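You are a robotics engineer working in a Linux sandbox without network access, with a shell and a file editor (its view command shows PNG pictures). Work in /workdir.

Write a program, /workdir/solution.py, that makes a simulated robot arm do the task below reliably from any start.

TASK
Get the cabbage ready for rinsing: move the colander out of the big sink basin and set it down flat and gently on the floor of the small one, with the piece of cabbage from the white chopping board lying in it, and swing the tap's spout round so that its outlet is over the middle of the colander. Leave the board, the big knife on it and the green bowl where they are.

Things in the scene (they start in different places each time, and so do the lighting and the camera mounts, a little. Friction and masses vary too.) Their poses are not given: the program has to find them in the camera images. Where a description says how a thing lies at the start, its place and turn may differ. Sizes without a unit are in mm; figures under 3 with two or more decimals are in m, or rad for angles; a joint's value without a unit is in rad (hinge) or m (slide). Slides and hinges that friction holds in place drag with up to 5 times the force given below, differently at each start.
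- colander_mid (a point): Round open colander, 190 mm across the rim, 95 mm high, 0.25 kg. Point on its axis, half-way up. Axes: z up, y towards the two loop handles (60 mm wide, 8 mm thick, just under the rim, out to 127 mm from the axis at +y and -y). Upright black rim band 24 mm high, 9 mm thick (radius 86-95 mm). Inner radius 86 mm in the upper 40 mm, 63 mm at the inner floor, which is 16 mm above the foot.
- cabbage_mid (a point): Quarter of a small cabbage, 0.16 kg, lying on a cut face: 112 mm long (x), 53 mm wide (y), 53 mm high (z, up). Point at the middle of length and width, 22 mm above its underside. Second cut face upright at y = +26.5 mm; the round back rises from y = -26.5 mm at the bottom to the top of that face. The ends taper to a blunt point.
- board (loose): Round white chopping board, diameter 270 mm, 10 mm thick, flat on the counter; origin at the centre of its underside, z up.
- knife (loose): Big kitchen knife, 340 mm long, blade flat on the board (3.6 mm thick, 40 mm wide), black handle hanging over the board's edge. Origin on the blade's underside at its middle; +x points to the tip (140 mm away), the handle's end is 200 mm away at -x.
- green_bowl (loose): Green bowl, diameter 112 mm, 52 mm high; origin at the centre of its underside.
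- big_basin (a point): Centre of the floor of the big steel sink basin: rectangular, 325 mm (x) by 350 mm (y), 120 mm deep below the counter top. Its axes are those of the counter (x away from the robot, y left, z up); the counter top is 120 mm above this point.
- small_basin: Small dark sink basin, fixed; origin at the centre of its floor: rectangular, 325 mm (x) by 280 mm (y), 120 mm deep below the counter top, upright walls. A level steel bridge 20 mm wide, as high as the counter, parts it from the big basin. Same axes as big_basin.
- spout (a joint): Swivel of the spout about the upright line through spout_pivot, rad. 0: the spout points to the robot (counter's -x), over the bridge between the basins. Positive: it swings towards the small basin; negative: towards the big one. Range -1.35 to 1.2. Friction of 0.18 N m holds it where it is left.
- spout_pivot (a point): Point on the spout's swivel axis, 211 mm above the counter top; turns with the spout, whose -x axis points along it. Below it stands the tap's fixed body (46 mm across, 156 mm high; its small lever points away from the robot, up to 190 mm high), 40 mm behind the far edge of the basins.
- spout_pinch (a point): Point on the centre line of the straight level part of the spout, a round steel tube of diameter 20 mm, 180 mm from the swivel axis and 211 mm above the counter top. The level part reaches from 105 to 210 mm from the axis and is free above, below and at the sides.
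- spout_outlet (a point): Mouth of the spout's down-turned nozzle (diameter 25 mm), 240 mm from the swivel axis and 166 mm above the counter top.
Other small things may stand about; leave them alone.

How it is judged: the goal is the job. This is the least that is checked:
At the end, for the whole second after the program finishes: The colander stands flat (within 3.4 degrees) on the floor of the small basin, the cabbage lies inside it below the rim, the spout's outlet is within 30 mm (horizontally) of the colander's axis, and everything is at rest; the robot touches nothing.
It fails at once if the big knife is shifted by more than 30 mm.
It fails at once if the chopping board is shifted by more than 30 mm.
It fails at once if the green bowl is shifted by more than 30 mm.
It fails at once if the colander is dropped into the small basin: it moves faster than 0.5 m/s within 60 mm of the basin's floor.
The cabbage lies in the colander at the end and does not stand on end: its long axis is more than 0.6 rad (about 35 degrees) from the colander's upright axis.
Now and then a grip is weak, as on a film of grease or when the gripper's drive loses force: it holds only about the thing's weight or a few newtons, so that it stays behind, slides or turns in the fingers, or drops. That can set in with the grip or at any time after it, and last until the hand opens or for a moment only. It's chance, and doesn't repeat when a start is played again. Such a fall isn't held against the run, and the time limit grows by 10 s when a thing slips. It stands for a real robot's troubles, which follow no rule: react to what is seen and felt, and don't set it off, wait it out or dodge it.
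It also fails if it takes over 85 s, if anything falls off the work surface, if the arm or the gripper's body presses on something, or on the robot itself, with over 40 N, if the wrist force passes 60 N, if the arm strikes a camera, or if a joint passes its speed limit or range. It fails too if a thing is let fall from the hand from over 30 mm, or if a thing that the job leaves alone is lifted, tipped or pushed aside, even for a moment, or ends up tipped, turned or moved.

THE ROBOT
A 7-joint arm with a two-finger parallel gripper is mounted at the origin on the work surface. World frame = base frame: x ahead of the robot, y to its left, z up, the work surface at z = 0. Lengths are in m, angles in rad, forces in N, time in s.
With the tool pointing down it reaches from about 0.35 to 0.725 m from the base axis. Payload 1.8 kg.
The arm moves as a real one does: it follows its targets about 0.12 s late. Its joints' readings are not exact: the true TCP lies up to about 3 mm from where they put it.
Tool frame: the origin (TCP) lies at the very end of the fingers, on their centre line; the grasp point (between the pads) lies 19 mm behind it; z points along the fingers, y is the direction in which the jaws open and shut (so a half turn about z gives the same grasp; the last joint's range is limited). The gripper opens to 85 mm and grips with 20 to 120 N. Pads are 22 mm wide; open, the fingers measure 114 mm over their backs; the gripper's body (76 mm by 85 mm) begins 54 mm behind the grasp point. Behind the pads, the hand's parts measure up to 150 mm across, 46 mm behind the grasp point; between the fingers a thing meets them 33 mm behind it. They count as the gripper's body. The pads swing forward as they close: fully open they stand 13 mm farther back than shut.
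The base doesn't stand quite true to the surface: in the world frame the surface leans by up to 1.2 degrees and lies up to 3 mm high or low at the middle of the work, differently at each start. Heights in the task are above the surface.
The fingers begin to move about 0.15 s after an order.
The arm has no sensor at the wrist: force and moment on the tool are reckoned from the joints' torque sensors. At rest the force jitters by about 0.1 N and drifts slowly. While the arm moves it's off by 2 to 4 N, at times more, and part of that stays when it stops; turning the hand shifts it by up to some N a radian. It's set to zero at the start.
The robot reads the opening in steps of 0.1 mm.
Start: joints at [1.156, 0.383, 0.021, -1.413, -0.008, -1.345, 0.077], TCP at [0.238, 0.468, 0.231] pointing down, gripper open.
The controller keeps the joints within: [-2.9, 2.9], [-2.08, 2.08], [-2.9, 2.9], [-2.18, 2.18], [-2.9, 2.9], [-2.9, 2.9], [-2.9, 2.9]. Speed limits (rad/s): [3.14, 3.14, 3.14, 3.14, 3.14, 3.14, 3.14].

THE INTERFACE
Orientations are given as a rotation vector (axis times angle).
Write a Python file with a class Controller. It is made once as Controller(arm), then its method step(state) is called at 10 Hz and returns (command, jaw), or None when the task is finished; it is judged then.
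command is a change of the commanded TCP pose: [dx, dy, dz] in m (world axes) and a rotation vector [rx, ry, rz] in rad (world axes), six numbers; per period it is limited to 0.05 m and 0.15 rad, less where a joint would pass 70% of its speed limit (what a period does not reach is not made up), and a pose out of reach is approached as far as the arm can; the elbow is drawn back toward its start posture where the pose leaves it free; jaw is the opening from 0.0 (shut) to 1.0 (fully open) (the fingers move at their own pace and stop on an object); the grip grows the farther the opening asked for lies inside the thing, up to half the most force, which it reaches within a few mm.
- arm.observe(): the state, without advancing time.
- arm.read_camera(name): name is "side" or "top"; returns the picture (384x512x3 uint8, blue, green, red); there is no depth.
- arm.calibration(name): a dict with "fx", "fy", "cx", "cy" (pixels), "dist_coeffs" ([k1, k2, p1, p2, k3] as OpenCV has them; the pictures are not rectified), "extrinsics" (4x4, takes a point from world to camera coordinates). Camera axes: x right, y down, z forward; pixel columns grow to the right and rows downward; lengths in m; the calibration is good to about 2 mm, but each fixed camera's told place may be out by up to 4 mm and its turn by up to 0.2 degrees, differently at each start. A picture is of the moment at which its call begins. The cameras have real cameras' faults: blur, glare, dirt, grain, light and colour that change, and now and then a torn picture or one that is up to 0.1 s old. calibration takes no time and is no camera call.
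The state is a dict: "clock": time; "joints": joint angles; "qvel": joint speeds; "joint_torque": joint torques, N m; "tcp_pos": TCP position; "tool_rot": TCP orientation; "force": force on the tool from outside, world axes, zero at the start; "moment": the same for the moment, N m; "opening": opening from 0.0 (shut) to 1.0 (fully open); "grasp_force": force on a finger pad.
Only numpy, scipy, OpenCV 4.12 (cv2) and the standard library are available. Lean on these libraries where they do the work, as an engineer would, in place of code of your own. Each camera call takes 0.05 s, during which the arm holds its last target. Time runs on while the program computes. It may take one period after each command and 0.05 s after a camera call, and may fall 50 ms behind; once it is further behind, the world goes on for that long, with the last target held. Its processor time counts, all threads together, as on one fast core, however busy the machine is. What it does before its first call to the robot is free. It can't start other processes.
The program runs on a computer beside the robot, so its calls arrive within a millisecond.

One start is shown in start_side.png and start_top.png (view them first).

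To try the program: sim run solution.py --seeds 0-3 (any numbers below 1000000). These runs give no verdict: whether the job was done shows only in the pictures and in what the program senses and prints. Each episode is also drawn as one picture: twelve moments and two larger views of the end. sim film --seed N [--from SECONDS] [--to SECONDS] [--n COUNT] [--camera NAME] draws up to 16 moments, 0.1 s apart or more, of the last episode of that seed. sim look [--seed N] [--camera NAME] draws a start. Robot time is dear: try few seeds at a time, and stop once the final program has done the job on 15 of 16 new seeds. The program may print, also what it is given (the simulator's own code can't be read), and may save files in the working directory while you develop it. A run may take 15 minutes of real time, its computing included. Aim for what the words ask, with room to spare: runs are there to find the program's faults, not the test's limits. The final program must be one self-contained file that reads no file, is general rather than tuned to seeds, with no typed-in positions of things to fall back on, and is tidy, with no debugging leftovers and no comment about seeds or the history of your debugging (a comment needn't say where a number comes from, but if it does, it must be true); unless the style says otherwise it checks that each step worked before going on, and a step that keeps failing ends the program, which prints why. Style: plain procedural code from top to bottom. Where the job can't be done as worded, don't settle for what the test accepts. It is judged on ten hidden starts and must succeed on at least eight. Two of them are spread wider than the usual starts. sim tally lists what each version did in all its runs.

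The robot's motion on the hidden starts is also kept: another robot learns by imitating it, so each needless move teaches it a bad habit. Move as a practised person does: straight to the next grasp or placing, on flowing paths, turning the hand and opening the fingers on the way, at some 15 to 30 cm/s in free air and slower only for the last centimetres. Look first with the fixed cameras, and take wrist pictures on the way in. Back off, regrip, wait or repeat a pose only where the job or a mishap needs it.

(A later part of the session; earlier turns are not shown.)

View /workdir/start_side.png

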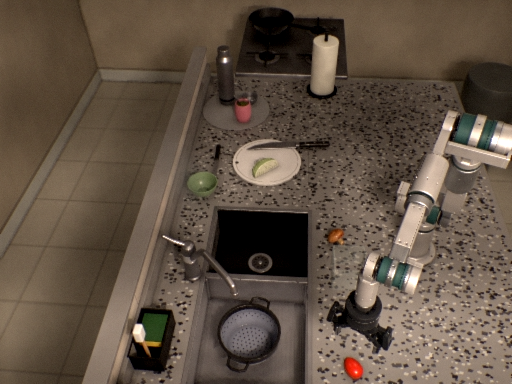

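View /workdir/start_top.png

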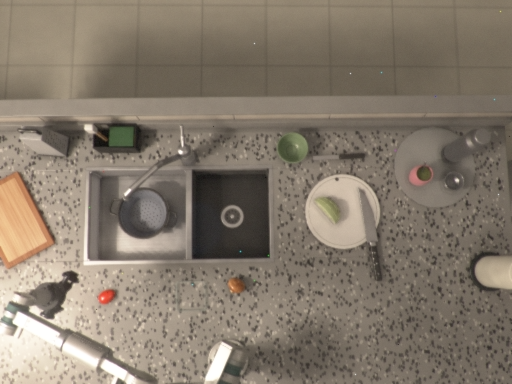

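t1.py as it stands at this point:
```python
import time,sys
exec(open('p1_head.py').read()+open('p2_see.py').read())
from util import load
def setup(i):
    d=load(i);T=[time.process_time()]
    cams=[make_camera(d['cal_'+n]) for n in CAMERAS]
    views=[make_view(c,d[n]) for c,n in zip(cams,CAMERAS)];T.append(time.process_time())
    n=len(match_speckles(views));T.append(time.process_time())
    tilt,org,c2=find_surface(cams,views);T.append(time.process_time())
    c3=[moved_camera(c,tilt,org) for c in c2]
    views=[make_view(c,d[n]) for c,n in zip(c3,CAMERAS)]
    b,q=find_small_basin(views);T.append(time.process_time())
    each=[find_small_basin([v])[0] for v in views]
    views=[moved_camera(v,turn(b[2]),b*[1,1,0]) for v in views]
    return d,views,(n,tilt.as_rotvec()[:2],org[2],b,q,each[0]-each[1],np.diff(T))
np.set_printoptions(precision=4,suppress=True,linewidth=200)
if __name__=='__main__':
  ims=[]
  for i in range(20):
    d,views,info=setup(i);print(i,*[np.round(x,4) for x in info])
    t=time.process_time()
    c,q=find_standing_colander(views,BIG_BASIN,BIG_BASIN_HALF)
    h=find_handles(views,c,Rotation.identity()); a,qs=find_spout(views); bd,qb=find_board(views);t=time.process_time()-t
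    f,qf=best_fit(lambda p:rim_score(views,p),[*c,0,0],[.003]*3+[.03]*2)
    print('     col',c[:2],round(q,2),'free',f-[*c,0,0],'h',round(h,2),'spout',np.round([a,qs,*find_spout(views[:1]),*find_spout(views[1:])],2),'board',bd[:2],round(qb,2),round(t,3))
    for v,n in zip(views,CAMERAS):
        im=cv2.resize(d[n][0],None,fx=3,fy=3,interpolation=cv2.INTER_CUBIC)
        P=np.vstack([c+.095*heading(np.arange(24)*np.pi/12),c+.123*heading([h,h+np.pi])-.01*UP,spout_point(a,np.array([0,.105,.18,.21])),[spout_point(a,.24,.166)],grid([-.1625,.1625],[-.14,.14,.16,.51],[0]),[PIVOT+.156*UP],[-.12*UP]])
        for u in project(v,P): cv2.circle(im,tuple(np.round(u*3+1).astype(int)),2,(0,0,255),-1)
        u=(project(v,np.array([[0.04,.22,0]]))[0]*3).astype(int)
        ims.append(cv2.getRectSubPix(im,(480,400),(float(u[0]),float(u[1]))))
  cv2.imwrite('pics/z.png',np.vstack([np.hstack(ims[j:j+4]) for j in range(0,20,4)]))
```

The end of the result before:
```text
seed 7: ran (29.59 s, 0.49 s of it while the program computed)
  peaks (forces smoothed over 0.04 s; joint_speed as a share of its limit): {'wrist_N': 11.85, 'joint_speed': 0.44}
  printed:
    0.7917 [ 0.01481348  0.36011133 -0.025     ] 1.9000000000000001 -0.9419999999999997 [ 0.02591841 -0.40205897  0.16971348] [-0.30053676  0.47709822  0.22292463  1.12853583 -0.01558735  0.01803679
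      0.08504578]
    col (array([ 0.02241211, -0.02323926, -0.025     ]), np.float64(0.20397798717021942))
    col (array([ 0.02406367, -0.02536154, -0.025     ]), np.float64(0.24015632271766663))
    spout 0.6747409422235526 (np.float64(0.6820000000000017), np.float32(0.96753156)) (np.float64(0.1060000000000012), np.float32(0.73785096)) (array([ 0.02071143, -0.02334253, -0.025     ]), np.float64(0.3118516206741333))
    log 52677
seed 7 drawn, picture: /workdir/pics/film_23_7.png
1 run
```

View /workdir/pics/film_23_7.png

```bash
cd /workdir; cat > show.py <<'E'
import sys,pickle
exec(open('p1_head.py').read()+open('p2_see.py').read()+open('p3_move.py').read())
np.set_printoptions(precision=1,suppress=True,linewidth=220,floatmode='fixed')
L=pickle.load(open(f'logs/{sys.argv[1]}.pk','rb'))
tags={k:t for t,k in L['tags']}
lo,hi=(float(sys.argv[2]),float(sys.argv[3])) if len(sys.argv)>2 else (0,99)
for k,(s,p) in enumerate(zip(L['s'],L['p'])):
    if not lo<=s['clock']<=hi: continue
    m=measured_pose(SimpleNamespace(axes=L['axes'],origin=L['origin'],state=s))
    print('%5.1f'%s['clock'],(p[:3]*1e3).round().astype(int),(m-p)[:3]*1e3,((m-p)[3:6]*1e3).round().astype(int),'g%.1f %.0f'%(m[6]*1e3,s['grasp_force']),s['force'],(s['moment']*100).round().astype(int),tags.get(k,''))
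E
python3 show.py 52677; python3 - <<'E'
import pickle,cv2,numpy as np
L=pickle.load(open('/workdir/logs/52677.pk','rb'))
cv2.imwrite('/workdir/pics/z.png',np.vstack([np.hstack([cv2.resize(p[n][y:y+240,100:400],None,fx=1.6,fy=1.6,interpolation=2) for t,p in L['pics']]) for n,y in(('top',100),('side',100))]))
E
```

View /workdir/pics/z.png

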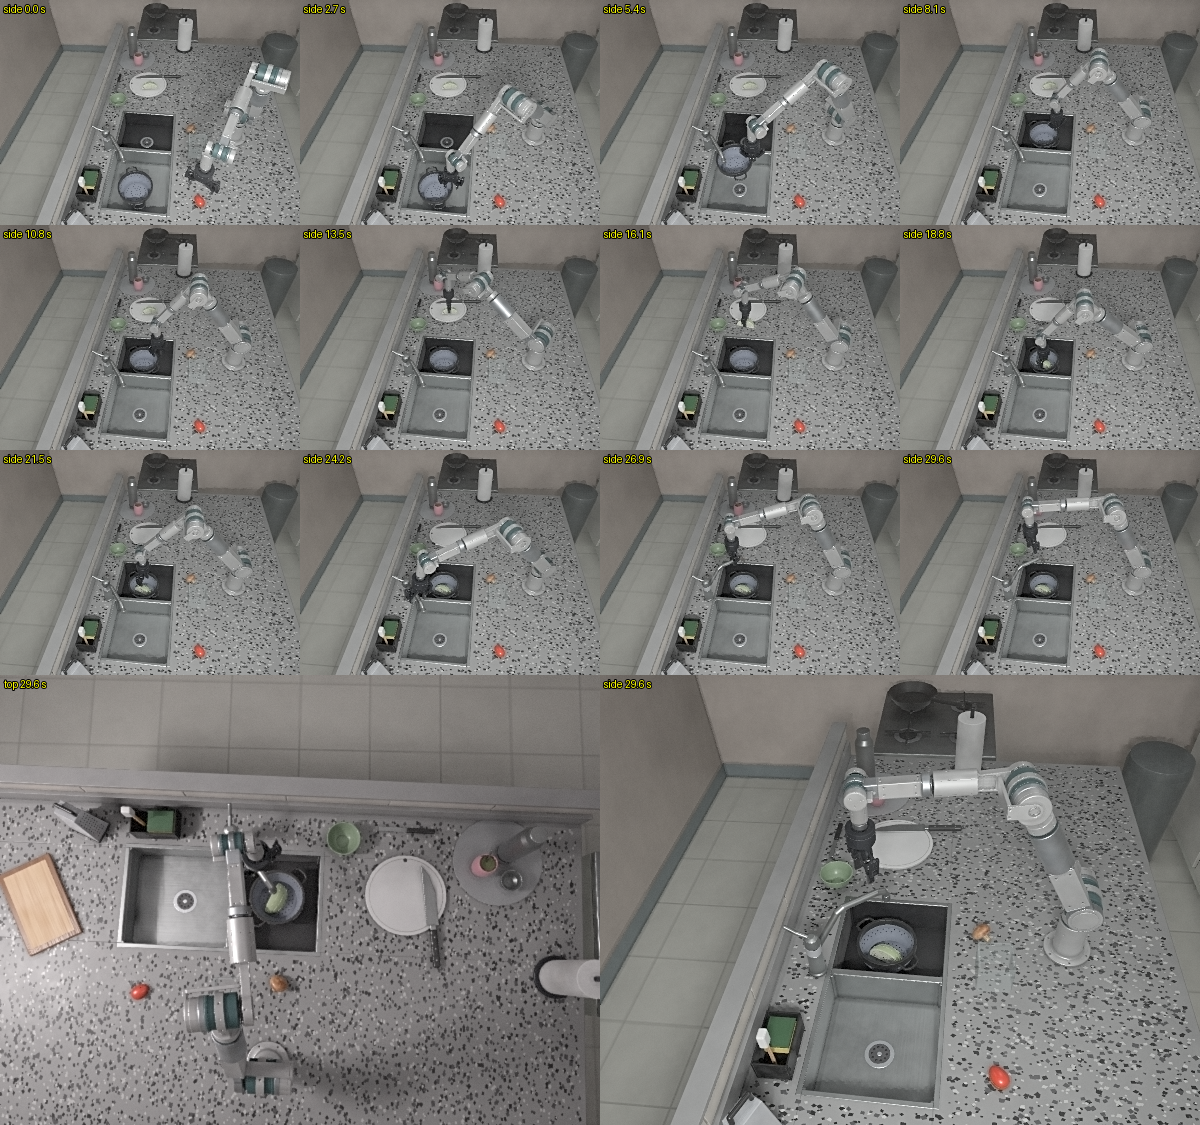

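```text
  0.9 [-298  476  222] [-2.0  1.2  1.3] [-4  0  0] g85.0 0 [-0.2  1.0  0.4] [13  3 -1] toCol
  1.0 [-291  472  218] [-8.0  5.4  5.4] [-9  2 -3] g84.6 0 [0.0 1.1 1.0] [19  0 -2] 
  1.1 [-276  464  210] [-17.1  10.8  10.4] [-21   6   0] g83.5 0 [-0.6  1.7 -0.5] [15  2 -5] 
  1.2 [-255  454  199] [-20.9  13.4  16.1] [-34   8  -6] g81.2 0 [-1.3  0.2  0.5] [ 1 15  7] 
  1.3 [-233  442  187] [-24.0  15.4  18.4] [-40   9  -6] g78.2 0 [-1.5  0.1  1.2] [ 7 19  8] 
  1.4 [-210  430  176] [-23.7  15.6  19.0] [-43   8  -8] g74.7 0 [-1.0  0.1  0.3] [ 3 13  6] 
  1.5 [-188  419  164] [-23.5  15.7  19.2] [-44   8  -8] g71.2 0 [-1.6  0.7  1.3] [16 25  9] 
  1.6 [-166  407  151] [-23.0  15.5  19.6] [-45   9  -9] g67.7 0 [-0.9 -0.3 -0.1] [-6  9  5] 
  1.7 [-144  396  138] [-21.2  14.4  20.9] [-46   8 -10] g64.2 0 [-2.4 -0.8  1.5] [-4 34 18] 
  1.8 [-124  385  122] [-18.7  12.9  23.3] [-45   8 -11] g60.8 0 [-1.5 -0.3  0.7] [ 2 21  9] 
  1.9 [-107  377  102] [-14.8  10.6  26.7] [-42   8 -12] g57.7 0 [-0.5  2.5  0.1] [27 10 -3] 
  2.0 [-94 370  80] [-9.1  6.5 30.3] [-36   6 -15] g55.0 0 [0.5 0.3 0.1] [ 4  2 -1] 
  2.1 [-84 365  54] [-5.3  5.0 33.1] [-29   8 -13] g52.9 0 [-2.0  1.6  1.2] [24 30  7] 
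  2.2 [-79 362  28] [-0.6  2.4 34.6] [-20   8 -14] g51.4 0 [-0.6  1.3 -0.3] [13 10  0] 
  2.3 [-77 361   4] [ 2.8  0.6 33.1] [-14   8 -14] g50.6 0 [ 0.0  0.4 -0.4] [ 1  2 -1] 
  2.4 [-76 360 -15] [ 4.7 -0.6 28.2] [ -9   8 -13] g50.2 0 [-0.2  1.2 -0.1] [14  6 -2] 
  2.5 [-76 360 -29] [ 5.2 -1.0 22.3] [ -6   8 -12] g50.1 0 [0.3 1.8 0.1] [23  5 -7] 
  2.6 [-76 360 -39] [ 5.0 -1.0 18.0] [ -4   8 -11] g50.0 0 [-1.9  2.0  0.3] [25 25  2] 
  2.7 [-76 360 -47] [ 4.3 -1.2 14.5] [ -4   7 -10] g50.0 0 [-0.3  1.9  1.1] [27 10 -7] 
  2.8 [-76 360 -53] [ 3.3 -1.3 10.8] [-4  6 -8] g50.0 0 [-0.1  2.8  1.6] [ 41  10 -10] 
  2.9 [-76 360 -55] [ 2.7 -1.4  7.2] [-3  5 -8] g50.0 0 [0.3 2.2 1.7] [ 37   4 -11] 
  3.0 [-76 360 -55] [ 2.3 -1.2  4.9] [-2  5 -8] g50.0 0 [0.6 2.0 1.5] [ 30   1 -12] 
  3.1 [-76 360 -55] [ 1.9 -0.7  4.1] [-1  4 -9] g50.0 0 [0.4 1.9 1.3] [ 28   1 -10] close
  3.2 [-76 360 -55] [ 2.1 -1.0  3.9] [-1  4 -9] g44.1 0 [0.7 1.8 0.9] [ 25  -2 -11] 
  3.3 [-76 360 -55] [ 2.3 -1.4  3.8] [-3  4 -9] g29.4 0 [0.6 1.9 0.9] [ 28  -2 -12] 
  3.4 [-76 360 -55] [ 1.5 -1.5  3.7] [-5  4 -6] g14.4 0 [0.2 2.2 0.7] [ 27  -1 -11] 
  3.5 [-76 360 -55] [ 2.7 -1.3  3.6] [-15   5  -9] g8.3 55 [0.4 1.4 2.3] [11  7 -5] 
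  3.6 [-76 360 -55] [ 2.4 -2.8  3.7] [-4  2 -7] g8.3 55 [-0.2  1.1  1.3] [13 12 -2] 
  3.7 [-76 360 -55] [ 2.4 -2.8  3.7] [-4  2 -8] g8.3 55 [-0.6  0.9  2.2] [ 7 15 -2] 
  3.8 [-76 360 -55] [ 2.4 -2.7  3.7] [-5  3 -8] g8.3 55 [-0.8  0.6  2.7] [ 2 16 -1] 
  3.9 [-76 360 -55] [ 2.4 -2.7  3.7] [-6  3 -8] g8.3 55 [-1.0  0.8  3.3] [ 1 19 -2] 
  4.0 [-76 360 -55] [ 2.4 -2.7  3.7] [-7  3 -8] g8.3 55 [-1.1  0.9  3.9] [ 3 21 -2] 
  4.1 [-76 360 -55] [ 2.4 -2.7  3.6] [-7  4 -7] g8.3 55 [-1.4  0.9  4.4] [ 4 24 -2] 
  4.2 [-76 360 -53] [ 2.4 -2.7  1.4] [-7  4 -7] g8.3 55 [-1.4  0.9  4.2] [ 4 24 -1] carry
  4.3 [-76 360 -45] [ 2.3 -2.9 -5.9] [-3  3 -7] g8.3 55 [ 0.2  0.8 -0.0] [6 4 0] 
  4.4 [-76 360 -31] [ -1.6  -5.1 -15.6] [-7 -2  5] g8.3 55 [-1.3  1.2 -3.5] [11 37 -3] 
  4.5 [-76 360 -11] [ -0.5  -4.6 -20.6] [-13  -2   1] g8.3 55 [ 1.7  1.3 -3.3] [ 11   2 -13] 
  4.6 [-76 360  11] [  0.7  -3.4 -22.4] [-3  0 -2] g8.3 55 [-1.0  1.9 -2.6] [18 32 -2] 
  4.7 [-76 360  33] [  0.3  -2.7 -23.1] [-4  1 -2] g8.3 55 [-0.4  2.3 -2.3] [25 26 -7] 
  4.8 [-76 358  55] [  0.6  -1.4 -22.7] [-5  1 -3] g8.3 55 [-0.7  0.5 -0.4] [13 35  3] 
  4.9 [-75 353  74] [ -0.4   3.4 -20.9] [-8  3 -2] g8.3 55 [-0.8  1.3 -0.5] [20 35  1] 
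  5.0 [-75 341  88] [ -0.1   9.4 -16.1] [-14   3  -3] g8.3 55 [-0.6  1.2 -1.0] [12 30  4] 
  5.1 [-75 323  97] [ 1.7 18.0 -7.9] [-27   8  -7] g8.3 55 [-0.9  2.2  0.2] [26 36  2] 
  5.2 [-74 302  99] [ 3.4 23.0 -0.9] [-27   9 -12] g8.3 55 [-1.2  1.9 -0.8] [21 38  3] 
  5.3 [-73 280 100] [ 1.1 24.5  2.2] [-32   8  -5] g8.3 55 [-2.8  0.8 -1.7] [ 8 55 10] 
  5.4 [-73 258 100] [ 1.7 24.6  3.5] [-30   6  -6] g8.3 55 [-0.5  1.3 -1.9] [13 29 -2] 
  5.5 [-72 236 100] [ 2.0 24.4  3.8] [-31   6  -6] g8.3 55 [-1.6  2.7 -3.3] [19 36 -5] 
  5.6 [-71 214 100] [ 2.1 24.4  3.9] [-32   6  -6] g8.3 55 [-2.3  2.0 -2.9] [14 47  3] 
  5.7 [-71 192 100] [ 2.3 24.2  4.0] [-31   6  -6] g8.3 55 [ 0.3  1.3 -1.7] [13 21 -8] 
  5.8 [-70 170 100] [ 2.4 24.1  4.1] [-31   7  -6] g8.3 55 [-0.7  2.3 -1.1] [25 34 -8] 
  5.9 [-70 148 100] [ 2.6 24.0  4.1] [-31   7  -6] g8.3 55 [ 0.2  2.5 -1.8] [ 22  21 -13] 
  6.0 [-69 126 100] [ 2.7 23.9  4.2] [-30   7  -6] g8.3 55 [-1.0  1.2 -1.4] [12 37 -3] 
  6.1 [-68 104 100] [ 2.9 23.8  4.2] [-30   7  -6] g8.3 55 [-1.9  1.4 -1.5] [12 48  1] 
  6.2 [-68  82 100] [ 3.0 23.8  4.3] [-30   7  -6] g8.3 55 [-1.7  2.8 -2.6] [22 38 -9] 
  6.3 [-67  60 100] [ 3.1 23.7  4.3] [-29   7  -6] g8.3 55 [-2.9  1.6 -0.3] [16 63  2] 
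  6.4 [-66  38 100] [ 3.2 23.6  4.3] [-29   7  -6] g8.3 55 [-2.6  2.2 -0.5] [22 60 -3] 
  6.5 [-66  16 100] [ 3.3 23.4  4.7] [-28   6  -6] g8.3 55 [-1.3  1.7  0.3] [16 49 -4] 
  6.6 [-65  -5  97] [ 3.6 22.6  7.2] [-27   6  -7] g8.3 55 [-0.7  1.2  0.6] [12 45 -6] 
  6.7 [-65 -23  90] [ 4.5 19.4 13.5] [-24   5 -12] g8.3 55 [0.7 2.8 0.1] [ 28  20 -21] 
  6.8 [-64 -36  76] [ 4.8 13.3 20.4] [-25   5 -13] g8.3 55 [-1.2  0.6 -0.8] [-1 36 -3] 
  6.9 [-64 -42  57] [ 5.0  3.8 26.4] [-24   3 -13] g8.3 55 [-0.1  0.5 -0.7] [ 4 25 -9] 
  7.0 [-64 -44  35] [ 5.1 -1.3 29.8] [-22   4 -12] g8.3 55 [-2.1 -0.7 -0.0] [-13  54   8] 
  7.1 [-64 -44  13] [ 5.1 -4.1 30.9] [-17   3 -12] g8.3 55 [-1.3 -0.2 -1.1] [-10  42   1] 
  7.2 [-64 -44  -7] [ 5.2 -4.8 29.7] [-16   4 -11] g8.3 55 [-2.1  1.6 -0.3] [15 56 -5] 
  7.3 [-64 -44 -24] [ 5.3 -4.0 26.5] [-13   4 -11] g8.3 55 [-1.5  1.5 -0.4] [11 51 -5] 
  7.4 [-64 -44 -36] [ 5.3 -2.3 21.6] [ -9   5 -10] g8.3 55 [-2.4  2.4 -0.3] [21 64 -3] 
  7.5 [-64 -44 -43] [ 5.2 -3.1 16.2] [ -3   4 -10] g8.3 55 [-1.6  1.4 -0.3] [10 55 -5] 
  7.6 [-64 -44 -46] [ 4.4 -2.4 10.6] [-4  6 -8] g8.3 55 [-1.7  1.4 -0.5] [ 9 54 -2] 
  7.7 [-64 -44 -47] [ 3.8 -2.4  6.9] [-4  6 -7] g8.3 55 [-1.1  1.6  0.1] [12 49 -6] 
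  7.8 [-64 -44 -47] [ 3.4 -2.4  4.9] [-4  7 -7] g8.3 55 [-1.1  1.8  0.2] [15 48 -7] 
  7.9 [-64 -44 -47] [ 3.3 -2.2  4.2] [-4  7 -6] g8.3 55 [-1.1  1.7  0.3] [14 47 -6] 
  8.0 [-64 -44 -47] [ 3.1 -2.1  3.9] [-4  8 -6] g8.3 55 [-1.2  1.5  0.2] [13 47 -7] 
  8.2 [-64 -44 -47] [ 2.9 -1.9  3.7] [-5  8 -5] g8.3 55 [-1.2  1.4 -0.1] [ 8 44 -6] creep
  8.3 [-64 -44 -47] [ 2.9 -1.8  3.8] [-4  9 -5] g8.3 55 [-0.9  0.9 -0.4] [ 4 41 -4] 
  8.4 [-64 -44 -48] [ 2.8 -1.9  4.1] [-5  9 -5] g8.3 55 [-1.0  1.3 -0.3] [ 7 41 -4] 
  8.5 [-64 -44 -49] [ 2.8 -2.6  4.5] [-6  8 -5] g8.3 55 [-0.9  0.8 -0.4] [ 2 40 -2] 
  8.6 [-64 -44 -50] [ 2.8 -2.4  4.6] [-6  8 -5] g8.3 55 [-0.8  0.7  0.1] [ 1 43 -1] 
  8.7 [-64 -44 -51] [ 2.9 -2.3  4.7] [-5  8 -6] g8.3 55 [-1.1  0.5 -0.2] [ 0 44  0] 
  8.8 [-64 -44 -52] [ 2.6 -2.2  4.6] [-5  8 -5] g8.3 55 [-1.1  0.8 -0.4] [ 0 41 -1] 
  8.9 [-64 -44 -53] [ 2.6 -2.2  4.6] [-5  8 -5] g8.3 55 [-0.8  0.6 -1.0] [-2 36 -1] 
  9.0 [-64 -44 -54] [ 2.7 -2.1  4.6] [-5  8 -5] g8.3 55 [-1.0  1.0 -0.8] [ 3 39 -4] 
  9.1 [-64 -44 -55] [ 2.7 -2.1  4.6] [-5  8 -5] g8.3 55 [-1.0  1.4 -1.1] [ 7 37 -5] 
  9.2 [-64 -44 -56] [ 2.7 -2.1  4.7] [-5  8 -5] g8.3 55 [-1.3  1.5 -0.4] [10 37 -4] 
  9.3 [-64 -44 -57] [ 3.0 -2.3  4.9] [-3  7 -6] g8.3 55 [-2.0  1.3  1.3] [ 6 31 -3] 
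  9.4 [-64 -44 -58] [ 3.2 -2.8  5.6] [ 0  6 -7] g8.3 56 [-3.4  1.3  7.0] [16 39  0] 
  9.5 [-64 -44 -58] [ 3.4 -3.1  5.4] [-1  6 -7] g8.3 56 [-4.0  1.4 10.9] [29 48  1] open
  9.6 [-64 -44 -58] [ 3.5 -3.2  5.4] [-1  6 -8] g8.3 56 [-4.2  1.7 11.0] [32 47  1] 
  9.7 [-64 -44 -58] [ 3.5 -3.2  5.3] [-1  6 -8] g8.3 56 [-4.3  1.6 11.2] [31 47  1] 
  9.8 [-64 -44 -58] [ 3.5 -3.2  5.3] [-1  6 -8] g8.3 56 [-4.1  1.5 11.0] [31 46  1] 
  9.9 [-64 -44 -58] [ 3.6 -2.6  4.4] [-4  7 -9] g14.3 0 [-1.7  1.5  0.5] [17 27 -4] 
 10.0 [-64 -44 -58] [ 3.0 -2.6  3.8] [-3  7 -6] g29.1 0 [-1.5  1.3  1.1] [19 26 -5] 
 10.1 [-64 -44 -58] [ 2.8 -2.3  3.6] [-3  8 -6] g39.9 0 [-1.3  1.5  1.3] [20 25 -6] 
 10.2 [-64 -44 -58] [ 2.8 -2.1  3.5] [-4  8 -6] g40.0 0 [-1.6  1.5  1.0] [18 24 -5] 
 10.3 [-64 -44 -58] [ 2.8 -1.9  3.4] [-4  8 -6] g40.0 0 [-1.4  1.6  0.9] [17 23 -5] 
 10.4 [-64 -44 -58] [ 2.8 -1.8  3.4] [-4  8 -6] g40.0 0 [-1.6  1.4  0.8] [16 25 -4] 
 10.5 [-64 -44 -58] [ 2.7 -2.1  3.5] [-5  8 -6] g40.0 0 [-1.5  1.7  0.7] [21 23 -7] 
 10.6 [-64 -44 -55] [ 2.1 -2.1  0.6] [-5  8 -4] g40.0 0 [-1.1  1.8  0.6] [20 18 -8] toCab
 10.7 [-64 -44 -46] [ 0.3 -2.0 -7.4] [-6  8  1] g40.0 0 [-1.0  1.6 -0.1] [19 16 -7] 
 10.8 [-64 -44 -27] [ -1.0  -1.8 -16.7] [-6  9  4] g40.0 0 [-1.8  1.0 -0.5] [11 23 -2] 
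 10.9 [-64 -44  -2] [ -0.4  -1.7 -24.2] [-6  9  3] g40.0 0 [-1.3  1.9 -0.3] [21 17 -8] 
 11.0 [-64 -45  26] [  0.1  -1.1 -28.0] [-4  9  2] g40.0 0 [-0.8  2.2 -1.1] [ 21   7 -11] 
 11.1 [-63 -48  53] [  0.0   1.2 -28.6] [ 6 10  1] g40.1 0 [-0.9  1.6 -0.9] [14  8 -6] 
 11.2 [-61 -55  79] [ -0.9   6.2 -26.8] [30 10  0] g40.4 0 [-0.7  1.3  0.3] [11  7 -5] 
 11.3 [-58 -69  99] [ -2.0  13.6 -22.5] [63 11 -1] g41.2 0 [-0.9  0.9  0.6] [ 8 12  1] 
 11.4 [-53 -87 113] [ -3.1  18.6 -15.7] [93 10 -2] g42.7 0 [ 1.2 -0.6 -0.8] [-18 -21   2] 
 11.5 [ -48 -107  120] [-3.7 21.8 -8.4] [110   9  -3] g44.6 0 [ 1.6  0.6 -0.4] [  4 -17  -9] 
 11.6 [ -43 -127  123] [-3.5 22.6 -1.1] [116   7  -8] g46.9 0 [-0.5 -1.3  1.0] [-13  10   8] 
 11.7 [ -38 -148  125] [-3.7 23.1  2.0] [115   7  -8] g49.2 0 [-0.6  0.9  0.7] [10  8 -1] 
 11.8 [ -33 -169  125] [-3.8 23.3  3.1] [114   7  -9] g51.5 0 [-0.1  0.6 -0.2] [ 7  4 -2] 
 11.9 [ -28 -189  126] [-3.7 23.5  3.4] [113   6  -9] g53.8 0 [-1.4  1.2 -1.1] [ 2 13  5] 
 12.0 [ -22 -210  126] [-3.6 23.6  3.5] [111   5  -9] g56.1 0 [ 1.0  0.9 -1.1] [  1 -11  -8] 
 12.1 [ -17 -230  127] [-3.4 23.8  3.5] [109   4  -9] g58.4 0 [ 0.1 -0.8  0.4] [-8  2  1] 
 12.2 [ -12 -251  127] [-3.2 23.9  3.5] [107   4  -9] g60.7 0 [ 1.0 -1.2  0.3] [-15  -8  -4] 
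 12.3 [  -7 -271  128] [-3.1 24.0  3.4] [106   3 -10] g63.0 0 [ 1.4 -0.2 -0.3] [ -5 -14  -9] 
 12.4 [  -2 -292  128] [-2.9 24.1  3.4] [106   2  -9] g65.3 0 [-1.6 -0.1  0.3] [-2 21 11] 
 12.5 [   3 -313  129] [-2.7 24.1  3.5] [106   1  -9] g67.6 0 [-0.7 -0.5  0.6] [-4  9  3] 
 12.6 [   9 -333  129] [-2.5 24.2  3.9] [106   0  -9] g69.9 0 [-0.7  0.4  0.1] [5 9 6] 
 12.7 [  14 -354  126] [-2.3 24.0  6.0] [106  -1  -9] g72.2 0 [1.2 1.9 1.3] [ 27 -16  -3] 
 12.8 [  19 -373  118] [-1.9 22.7 11.3] [100  -3  -9] g74.5 0 [ 0.9 -0.3  1.4] [  3 -11  -5] 
 12.9 [  22 -388  103] [-1.6 17.5 19.5] [81 -7 -8] g76.6 0 [ 1.1 -0.5  2.1] [  3 -17  -8] 
 13.0 [  25 -397   81] [-0.7  9.5 27.0] [ 47 -10  -9] g78.4 0 [-0.4 -0.8  1.5] [-3  3  0] 
 13.1 [  26 -401   58] [-1.1  1.4 29.1] [10 -9 -8] g79.4 0 [-1.2 -1.5  1.6] [-6  6  1] 
 13.2 [  26 -402   39] [ 2.0 -3.3 27.7] [-11 -10 -13] g79.9 0 [ 0.8 -2.8  2.1] [-21 -15 -15] 
 13.3 [  26 -402   26] [ 3.9 -3.5 22.3] [-17 -11 -12] g80.0 0 [ 0.8 -3.0  1.5] [-23 -15 -16] 
 13.4 [  26 -402   18] [ 5.7 -1.0 16.7] [-12  -9 -12] g80.0 0 [-0.3 -2.5  0.9] [-22   1  -9] 
 13.5 [  26 -402   13] [ 4.2 -1.2 11.6] [-8 -9 -7] g80.0 0 [ 0.8 -2.2  1.7] [-14 -16 -14] 
 13.6 [  26 -402   11] [ 2.8 -1.7  7.7] [-8 -7 -5] g80.0 0 [ 0.6 -2.8  1.1] [-24 -12 -16] 
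 13.7 [  26 -402   11] [ 2.7 -1.6  5.2] [-7 -7 -5] g80.0 0 [ 0.2 -2.5  1.7] [-20  -8 -12] 
 13.8 [  26 -402   11] [ 2.3 -2.0  3.4] [-7 -7 -4] g80.0 0 [ 0.2 -2.5  1.8] [-18 -10 -11] close
 14.0 [  26 -402   11] [ 2.3 -0.9  1.5] [-7 -3 -3] g60.4 0 [ 0.2 -0.6  3.0] [  4  -4 -12] 
 14.1 [  26 -402   11] [ 3.2 -2.3  2.6] [-3 -9 -4] g49.9 54 [ 1.2 -1.9  2.2] [-21 -12 -14] 
 14.2 [  26 -402   11] [ 3.1 -2.8  1.9] [ 0 -9 -6] g49.9 55 [-0.0 -2.6  1.4] [-32   3 -11] 
 14.3 [  26 -402   11] [ 3.0 -2.8  2.0] [ 1 -9 -6] g49.9 55 [-0.0 -3.0  0.1] [-34   0 -11] 
 14.4 [  26 -402   11] [ 2.7 -2.4  2.1] [ 1 -7 -6] g49.9 55 [-0.4 -3.3 -0.8] [-37   3 -13] 
 14.5 [  26 -402   11] [ 2.8 -2.3  2.5] [-1 -7 -6] g49.9 55 [-0.4 -3.2 -1.0] [-36   4 -13] 
 14.6 [  26 -402   11] [ 2.7 -2.3  3.0] [-2 -7 -6] g49.9 55 [-0.3 -3.3 -1.2] [-40   7 -12] 
 14.7 [  26 -402   11] [ 2.7 -2.2  3.3] [-3 -7 -6] g49.9 55 [-0.3 -3.4 -1.6] [-43   8 -13] 
 14.8 [  26 -402   13] [ 2.7 -2.1  1.4] [-4 -7 -6] g49.9 55 [-0.6 -3.6 -1.8] [-45   9 -13] carry
 14.9 [  26 -402   21] [ 2.4 -2.3 -3.4] [-4 -7 -5] g49.9 55 [-0.1 -4.4 -2.1] [-55   5 -20] 
 15.0 [  26 -399   34] [  1.4  -3.8 -10.6] [-2 -5 -2] g49.9 55 [-0.1 -4.0 -3.1] [-53   6 -18] 
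 15.1 [  26 -391   50] [  0.9  -8.8 -14.2] [ 2 -5 -2] g49.9 55 [ 0.5 -2.8 -1.6] [-32  -4 -15] 
 15.2 [  25 -377   62] [  1.5 -19.7  -9.4] [  8 -11  -7] g49.9 55 [ 0.9 -4.1 -1.2] [-50  -3 -17] 
 15.3 [  25 -358   68] [  0.4 -28.7  -2.4] [ 16 -17  -5] g49.9 55 [-0.1 -6.0 -1.1] [-67   6 -20] 
 15.4 [  24 -337   70] [  2.7 -27.5   2.3] [21 -8 -7] g49.9 55 [-0.4 -4.9 -0.5] [-55   7 -21] 
 15.5 [  24 -315   70] [  4.6 -26.0   4.9] [27 -8 -7] g49.9 55 [-0.1 -3.2 -0.3] [-35   1 -15] 
 15.6 [  23 -293   70] [  5.6 -24.3   5.3] [28 -6 -7] g49.9 55 [-1.3 -2.7  0.5] [-26   7 -10] 
 15.7 [  22 -271   70] [  4.8 -25.7   5.8] [27 -9 -5] g49.9 55 [-1.2 -4.2 -0.6] [-46  12 -16] 
 15.8 [  22 -249   69] [  5.1 -25.1   5.7] [25 -7 -6] g49.9 55 [-0.2 -2.0 -0.6] [-21   4  -9] 
 15.9 [  21 -227   69] [  5.0 -25.1   5.8] [24 -8 -6] g49.9 55 [-0.8 -1.2 -0.4] [-12   7  -4] 
 16.0 [  21 -205   69] [  5.0 -25.2   5.8] [22 -8 -5] g49.9 55 [ 0.6 -3.4 -0.1] [-37 -12 -22] 
 16.1 [  20 -183   69] [  5.0 -25.1   5.8] [21 -8 -5] g49.9 55 [-1.6 -3.8 -0.7] [-41  17 -15] 
 16.2 [  19 -161   69] [  4.9 -25.1   5.9] [20 -8 -5] g49.9 55 [-0.4 -1.5 -1.6] [-20   9  -7] 
 16.3 [  19 -139   68] [  4.9 -25.0   5.9] [20 -8 -5] g49.9 55 [-0.8 -2.5 -1.5] [-30  13 -12] 
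 16.4 [  18 -117   68] [  4.9 -25.0   5.9] [20 -8 -4] g49.9 55 [ 0.3 -4.1 -0.2] [-43  -8 -25] 
 16.5 [ 18 -95  68] [  4.8 -25.0   6.0] [20 -8 -4] g49.9 55 [-0.5 -3.0 -1.1] [-33  10 -15] 
 16.6 [ 17 -73  67] [  4.8 -25.0   6.4] [20 -8 -4] g49.9 55 [-1.9 -3.1 -1.0] [-37  25 -14] 
 16.7 [ 16 -52  64] [  4.9 -24.5   8.2] [20 -8 -4] g49.9 55 [-0.3 -3.2 -2.2] [-42  16 -19] 
 16.8 [ 16 -32  58] [  4.9 -22.6  12.1] [18 -8 -4] g49.9 55 [ 0.5 -4.0 -0.9] [-48  -3 -27] 
 16.9 [ 15 -16  45] [  4.9 -18.1  19.9] [13 -6 -6] g49.9 55 [ 0.1 -2.6  0.1] [-30   0 -21] 
 17.0 [15 -6 28] [  4.6 -13.4  26.8] [ 4 -7 -7] g49.9 55 [-0.4 -4.2 -0.2] [-50   4 -31] 
 17.1 [15 -2  7] [ 4.3 -8.5 30.9] [-5 -8 -6] g49.9 55 [-0.3 -3.4 -0.6] [-40   6 -24] 
 17.2 [ 15   0 -13] [ 4.2 -4.3 31.6] [-11  -8  -5] g49.9 55 [-1.1 -2.4 -0.4] [-28  11 -16] 
 17.3 [ 15   0 -30] [ 4.1 -2.9 29.2] [-12 -10  -5] g49.9 55 [-0.2 -3.9  0.7] [-40  -6 -22] 
 17.4 [ 15   0 -44] [ 4.0 -0.9 25.2] [-13  -9  -4] g49.9 55 [-1.0 -2.9 -0.3] [-33   6 -19] 
 17.5 [ 15   0 -55] [ 4.4 -0.9 21.8] [-11  -9  -5] g49.9 55 [-0.2 -3.4 -1.2] [-39   5 -21] 
 17.6 [ 15   0 -65] [ 4.1 -1.1 18.7] [-9 -9 -4] g49.9 55 [-0.3 -1.9  0.2] [-20  -4 -12] 
 17.7 [ 15   0 -75] [ 3.6 -1.5 16.7] [-8 -9 -3] g49.9 55 [ 0.5 -3.0 -0.7] [-34  -8 -20] 
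 17.8 [ 15   0 -84] [ 3.2 -1.9 14.9] [-7 -9 -2] g49.9 55 [-0.9 -2.2 -1.4] [-26  12 -12] 
 17.9 [ 15   0 -90] [ 2.8 -2.1 12.1] [-6 -9 -1] g49.9 55 [-1.0 -1.8 -1.4] [-22  14 -10] 
 18.0 [ 15   0 -94] [ 2.6 -2.2  8.5] [-5 -9  0] g49.9 55 [-1.7 -2.3 -0.1] [-25  13 -11] 
 18.1 [ 15   0 -95] [ 2.6 -2.2  5.6] [-5 -9  0] g49.9 55 [-1.7 -2.4  0.3] [-25  11 -13] 
 18.2 [ 15   0 -95] [ 2.7 -2.3  4.2] [-5 -9 -1] g49.9 55 [-1.8 -2.5  0.2] [-27  13 -13] 
 18.3 [ 15   0 -95] [ 2.8 -2.3  3.8] [-5 -9 -1] g49.9 55 [-1.8 -2.6  0.4] [-28  12 -13] 
 18.4 [ 15   0 -95] [ 2.7 -2.2  3.6] [-5 -9 -1] g49.9 55 [-2.0 -2.7  0.7] [-29  12 -13] 
 18.5 [ 15   0 -95] [ 2.6 -2.2  3.3] [-5 -9  0] g49.9 55 [-1.9 -2.6  0.4] [-28  13 -13] 
 18.6 [ 15   0 -95] [ 2.4 -2.2  3.2] [-5 -9  0] g49.9 55 [-1.9 -2.9  0.4] [-32  13 -14] creep
 18.7 [ 15   0 -95] [ 2.4 -2.2  3.3] [-5 -9  0] g49.9 55 [-2.1 -2.8  0.5] [-31  15 -15] 
 18.8 [ 15   0 -96] [ 2.4 -2.2  3.7] [-5 -9  0] g49.9 55 [-1.8 -2.9  0.3] [-30  13 -14] 
 18.9 [ 15   0 -97] [ 2.7 -2.2  4.4] [-5 -9 -1] g49.9 55 [-1.9 -2.9  0.5] [-32  14 -15] 
 19.0 [ 15   0 -98] [ 3.0 -2.1  5.2] [-5 -9 -2] g49.9 55 [-2.1 -3.1 -0.0] [-34  17 -17] 
 19.1 [ 15   0 -99] [ 3.2 -2.1  5.4] [-5 -9 -2] g49.9 55 [-1.7 -3.4 -0.3] [-39  18 -19] 
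 19.2 [  15    0 -100] [ 3.0 -2.1  5.2] [-5 -9 -2] g49.9 55 [-1.5 -3.5 -0.8] [-40  16 -20] 
 19.3 [  15    0 -101] [ 2.9 -2.2  5.0] [-5 -9 -1] g49.9 55 [-1.1 -3.2 -0.7] [-37  12 -18] 
 19.4 [  15    0 -102] [ 2.8 -2.2  4.8] [-5 -9 -1] g49.9 55 [-1.0 -3.0 -0.4] [-34  10 -17] 
 19.5 [  15    0 -103] [ 2.8 -2.2  4.7] [-5 -9 -1] g49.9 55 [-0.8 -3.0 -0.9] [-36  10 -18] 
 19.6 [  15    0 -104] [ 2.7 -2.2  4.7] [-5 -9 -1] g49.9 55 [-1.2 -2.8 -1.1] [-33  16 -15] 
 19.7 [  15    0 -105] [ 2.7 -2.2  4.7] [-5 -9 -1] g49.9 55 [-1.6 -2.6 -0.9] [-30  19 -14] 
 19.8 [  15    0 -106] [ 2.7 -2.2  4.8] [-5 -9 -1] g49.9 55 [-1.3 -2.3  1.2] [-25  32 -15] 
 19.9 [  15    0 -107] [ 2.7 -2.2  5.7] [-5 -9  0] g49.9 56 [-2.6 -1.6  7.2] [-17  73 -16] 
 20.0 [  15    0 -107] [ 3.2 -2.4  5.6] [ -4 -10  -1] g49.9 56 [-3.5 -1.4  9.4] [-26  75 -15] open
 20.1 [  15    0 -107] [ 3.3 -2.5  5.5] [ -3 -11  -1] g49.9 56 [-3.5 -1.3 10.1] [-26  79 -14] 
 20.2 [  15    0 -107] [ 3.5 -2.6  5.5] [ -3 -11  -2] g49.9 56 [-3.6 -1.3 10.7] [-26  82 -15] 
 20.3 [  15    0 -107] [ 3.6 -2.6  5.5] [ -3 -11  -2] g49.9 56 [-3.6 -1.2 11.2] [-25  85 -14] 
 20.4 [  15    0 -107] [ 4.0 -2.6  4.0] [ -3 -11  -4] g55.7 1 [-1.5 -3.3 -0.2] [-43  19 -15] 
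 20.5 [  15    0 -107] [ 2.9 -2.3  3.7] [-4 -9 -1] g65.8 0 [-1.1 -2.7  0.6] [-30  10 -15] 
 20.6 [  15    0 -107] [ 2.8 -2.1  3.6] [-4 -9 -1] g66.0 0 [-1.3 -2.7  0.7] [-30  11 -15] 
 20.7 [  15    0 -107] [ 2.7 -2.2  3.5] [-5 -9 -1] g66.0 0 [-1.2 -2.7  0.9] [-31  11 -15] 
 20.8 [  15    0 -107] [ 2.6 -2.2  3.4] [-5 -9  0] g66.0 0 [-1.2 -2.8  0.9] [-29   9 -15] 
 20.9 [  15    0 -107] [ 2.5 -2.2  3.3] [-5 -9  0] g66.0 0 [-1.1 -2.8  0.9] [-29   9 -15] 
 21.0 [  15    0 -104] [ 2.4 -2.2  0.3] [-5 -9  0] g66.0 0 [-1.1 -2.7  1.0] [-28   9 -14] toSpout
 21.1 [ 15   0 -95] [ 1.8 -2.1 -7.7] [-6 -9  2] g66.0 0 [-1.9 -2.5 -0.7] [-30  22 -13] 
 21.2 [ 15   0 -76] [  1.4  -2.0 -16.5] [-5 -9  3] g66.0 0 [-1.3 -3.8  0.6] [-40   6 -22] 
 21.3 [ 15   0 -51] [  1.7  -1.4 -23.9] [-4 -8  2] g66.0 0 [-1.6 -3.2 -0.6] [-37  21 -18] 
 21.4 [ 15   0 -23] [ -0.1  -1.0 -28.6] [-5 -6  5] g66.0 0 [-0.4 -3.2 -0.2] [-38   2 -22] 
 21.5 [15  1  5] [ -1.2  -2.2 -29.6] [-4 -7  9] g66.0 0 [-1.4 -2.5 -0.2] [-28  17 -11] 
 21.6 [16  3 33] [ -1.0  -4.2 -29.5] [-2 -8  8] g65.9 0 [-0.5 -2.3 -1.3] [-27  14 -12] 
 21.7 [17  8 60] [ -1.2  -6.7 -29.2] [ 2 -9  9] g65.9 0 [-0.6 -2.4 -1.1] [-29  16 -13] 
 21.8 [19 15 87] [ -1.8  -9.8 -28.6] [  6 -10  11] g65.8 0 [-0.5 -3.3 -0.4] [-35  10 -17] 
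 21.9 [ 21  26 112] [ -2.5 -13.1 -27.6] [ 12 -11  13] g65.6 0 [ 0.1 -4.2  0.3] [-46   0 -25] 
 22.0 [ 24  39 137] [ -3.3 -16.1 -26.3] [ 17 -12  16] g65.4 0 [ 0.0 -3.4 -0.2] [-41   4 -22] 
 22.1 [ 28  54 160] [ -3.8 -19.2 -25.0] [ 21 -13  18] g65.2 0 [-1.5 -2.0 -1.2] [-24  28  -9] 
 22.2 [ 31  71 182] [ -4.2 -21.9 -23.9] [ 22 -14  19] g64.9 0 [-2.4 -3.2 -1.3] [-40  41 -18] 
 22.3 [ 35  88 204] [ -4.3 -23.1 -23.2] [ 24 -15  20] g64.5 0 [-0.9 -4.1  0.4] [-43  13 -24] 
 22.4 [ 40 106 224] [ -4.4 -24.2 -22.2] [ 27 -15  21] g64.2 0 [-0.4 -4.4  0.6] [-49   5 -30] 
 22.5 [ 44 127 242] [ -4.5 -26.4 -20.0] [ 30 -16  22] g63.8 0 [-0.9 -4.1 -0.0] [-46  17 -27] 
 22.6 [ 50 149 257] [ -5.0 -29.0 -16.0] [ 34 -17  23] g63.4 0 [-1.7 -3.0  0.2] [-33  23 -18] 
 22.7 [ 55 174 266] [ -5.2 -31.8  -8.4] [ 39 -18  20] g62.9 0 [ 0.3 -1.7 -0.3] [-20  14 -10] 
 22.8 [ 61 200 271] [ -5.6 -33.7  -2.9] [ 42 -17  21] g62.4 0 [-1.4 -4.4  0.7] [-52  22 -34] 
 22.9 [ 68 227 272] [ -5.8 -34.2   1.9] [ 44 -17  22] g61.9 0 [-2.3 -3.1  2.1] [-38  20 -25] 
 23.0 [ 74 252 270] [ -6.6 -32.7   5.9] [ 42 -16  25] g61.4 0 [-2.9 -4.1  2.3] [-47  23 -33] 
 23.1 [ 79 272 263] [ -6.3 -28.2   9.8] [ 35 -14  23] g60.9 0 [-2.6 -4.1  1.6] [-50  27 -37] 
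 23.2 [ 84 286 254] [ -5.8 -21.2  13.1] [ 23 -11  21] g60.5 0 [-2.0 -2.4  0.1] [-33  34 -25] 
 23.3 [ 87 293 243] [ -4.8 -14.2  15.0] [10 -9 17] g60.2 0 [-1.9 -3.9 -1.2] [-46  42 -37] 
 23.4 [ 90 297 232] [-2.6 -8.9 16.1] [ 0 -7 11] g60.1 0 [-4.1 -2.8 -1.2] [-34  63 -28] 
 23.5 [ 92 298 222] [ 0.7 -5.8 17.7] [-5 -7  3] g60.0 0 [-4.1 -3.0 -1.0] [-36  66 -29] 
 23.6 [ 93 299 212] [ 1.1 -4.3 16.3] [-7 -7  3] g60.0 0 [-3.2 -2.6 -1.6] [-32  60 -25] 
 23.7 [ 95 300 203] [ 1.2 -3.8 14.8] [-7 -8  3] g60.0 0 [-1.6 -3.1 -1.6] [-36  43 -27] 
 23.8 [ 96 301 196] [ 1.2 -3.0 12.5] [-6 -8  4] g60.0 0 [-0.7 -3.2 -0.5] [-38  22 -27] 
 23.9 [ 97 301 192] [ 1.3 -2.1  9.0] [-5 -8  5] g60.0 0 [-1.3 -3.3 -1.7] [-38  39 -28] 
 24.0 [ 97 301 191] [ 1.6 -1.2  6.0] [-4 -8  5] g60.0 0 [-2.1 -3.2 -2.0] [-38  51 -29] 
 24.1 [ 97 301 190] [ 2.0 -1.0  4.3] [-4 -8  5] g60.0 0 [-2.6 -3.4 -1.9] [-38  56 -29] 
 24.2 [ 97 301 190] [ 2.4 -1.5  3.9] [-4 -8  4] g60.0 0 [-2.3 -3.1 -1.8] [-35  52 -27] close
 24.4 [ 97 301 190] [ 2.7 -2.0  3.5] [-5 -8  4] g39.4 0 [-2.7 -2.9 -2.0] [-34  57 -26] 
 24.5 [ 97 301 190] [ 2.7 -2.1  3.3] [-5 -8  5] g26.3 0 [-2.8 -3.2 -1.9] [-38  57 -29] 
 24.6 [ 97 301 190] [ 2.7 -2.2  3.1] [-5 -9  5] g26.0 0 [-2.8 -3.0 -1.9] [-36  59 -28] 
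 24.7 [ 96 300 190] [ 3.9 -1.3  2.4] [-14  -9   5] g26.0 0 [-2.5 -3.3 -1.1] [-38  51 -30] swing
 24.8 [ 91 296 190] [6.4 1.4 0.1] [-34  -8   6] g26.0 0 [-1.4 -3.4 -1.3] [-42  36 -32] 
 24.9 [ 83 288 190] [13.0  7.5  0.8] [-64  -1  -6] g26.0 2 [ 3.3 -1.4 -2.7] [-15 -28 -35] 
 25.0 [ 71 277 190] [15.7 12.2  1.0] [-91   2  -8] g26.0 1 [ 2.4 -1.6 -0.1] [-17 -35 -34] 
 25.1 [ 60 263 190] [16.3 15.6  1.2] [-105    4   -9] g26.0 1 [ 0.2 -1.1  0.4] [ -7 -19 -28] 
 25.2 [ 49 249 190] [15.2 17.9  1.4] [-110    5  -10] g26.0 1 [ 0.6  0.2 -2.0] [  6  -1 -17] 
 25.3 [ 40 233 190] [13.5 19.6  1.6] [-111    7  -11] g26.0 2 [ 1.0  0.4 -0.3] [ 12 -17 -16] 
 25.4 [ 33 217 190] [11.6 21.2  1.8] [-111    8  -11] g26.0 2 [1.4 0.4 1.2] [ 20 -30 -17] 
 25.5 [ 27 200 190] [ 9.6 22.7  1.9] [-112   10  -12] g26.0 2 [0.1 0.4 1.5] [ 24 -16 -14] 
 25.6 [ 23 182 190] [ 7.8 24.6  2.0] [-112   14  -13] g26.0 2 [-0.9  0.6  1.5] [ 29   4 -12] 
 25.7 [ 21 165 190] [ 5.5 26.1  2.0] [-112   16  -13] g26.0 2 [-0.2  1.8  1.0] [41 10 -7] 
 25.8 [ 20 147 190] [ 2.9 26.5  2.1] [-112   16  -12] g26.0 2 [-2.7  1.9  0.3] [35 42  1] 
 25.9 [ 21 129 190] [ 0.2 25.9  2.1] [-112   15  -10] g26.0 2 [-1.8  1.8  0.5] [34 43 -3] 
 26.0 [ 24 111 190] [-2.3 26.8  2.1] [-112   18   -9] g26.0 2 [-4.3  2.3  2.3] [44 64  7] 
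 26.1 [ 28  94 190] [-4.8 24.7  2.3] [-111   14  -12] g26.0 2 [-1.0  1.3 -0.6] [29 19 -5] 
 26.2 [ 34  77 190] [-7.0 23.5  2.3] [-112   13  -13] g26.0 2 [-2.4  2.6 -0.9] [41 35  9] 
 26.3 [ 42  61 190] [-9.4 23.4  2.2] [-111   15  -12] g26.0 2 [-3.5  2.0 -0.6] [33 53  7] 
 26.4 [ 50  47 190] [-10.0  20.3   2.2] [-103   13  -11] g26.0 2 [-2.3  2.2  1.1] [44 37  1] 
 26.5 [ 56  38 190] [-8.3 15.4  2.2] [-82  11 -10] g26.0 2 [-0.4  1.9  0.2] [41 14 -8] 
 26.6 [ 59  33 190] [-5.1 10.3  2.1] [-51  11  -8] g26.0 1 [-0.1  1.9 -0.5] [36  9 -6] 
 26.7 [ 60  32 190] [-2.4  6.7  2.1] [-25  11  -6] g26.0 1 [ 1.3  1.3 -1.3] [ 23  -7 -17] 
 26.8 [ 60  32 190] [-0.8  4.7  2.2] [-7  8 -4] g26.0 1 [-0.1  1.6 -2.1] [ 24  12 -13] open
 26.9 [ 60  32 190] [1.3 0.9 2.6] [-4  2 -7] g31.9 1 [ 1.4  1.1 -1.5] [ 15 -13 -15] 
 27.0 [ 60  32 190] [ 3.8 -6.6  4.3] [ -4 -14 -13] g46.6 0 [ 1.1 -1.2 -0.2] [-15 -10  -7] 
 27.1 [ 60  32 190] [ 3.5 -7.9  4.3] [-10  -9 -12] g59.6 0 [ 0.9 -0.8 -0.1] [-11  -8  -7] 
 27.2 [ 60  32 190] [ 2.8 -7.6  4.1] [-10  -9  -9] g60.0 0 [ 1.1 -1.5  0.4] [-13 -12 -10] 
 27.3 [ 60  32 193] [ 2.6 -4.8  1.4] [-7 -7 -8] g60.0 0 [ 1.4 -3.1 -0.1] [-34 -15 -14] up
 27.4 [ 60  32 202] [ 2.3 -0.3 -5.6] [-2 -2 -6] g60.0 0 [ 1.3 -1.8 -1.0] [-29 -11 -12] 
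 27.5 [ 60  32 221] [  2.4  -1.0 -16.9] [-2 -5 -2] g60.0 0 [ 0.7 -1.4 -2.6] [-27  -4  -6] 
 27.6 [ 60  32 244] [  2.9  -2.1 -23.3] [-3 -6 -3] g60.0 0 [ 0.4 -1.8 -1.0] [-25  -1  -4] 
 27.7 [ 60  32 264] [  3.3  -2.4 -21.9] [-5 -6 -4] g60.0 0 [-0.0 -1.8 -0.3] [-24   4  -1] 
 27.8 [ 60  32 276] [  3.7  -4.2 -13.6] [-6 -9 -6] g60.0 0 [ 1.0 -3.6  0.7] [-41 -10 -12] 
 27.9 [ 60  32 280] [ 3.5 -3.6 -5.3] [-6 -8 -7] g60.0 0 [ 0.1 -2.8  1.4] [-27  -1  -5] 
 28.0 [ 60  32 280] [ 3.2 -2.6 -0.1] [-5 -6 -6] g60.0 0 [ 1.0 -2.8  0.5] [-31  -9 -10] 
 28.1 [ 60  32 280] [ 2.9 -1.0  1.7] [-3 -3 -6] g60.0 0 [ 0.5 -2.7  0.8] [-29  -6  -8] 
 28.2 [ 60  32 280] [ 2.8 -1.4  2.5] [-3 -4 -7] g60.0 0 [ 0.1 -2.8  1.0] [-25  -3  -6]
```

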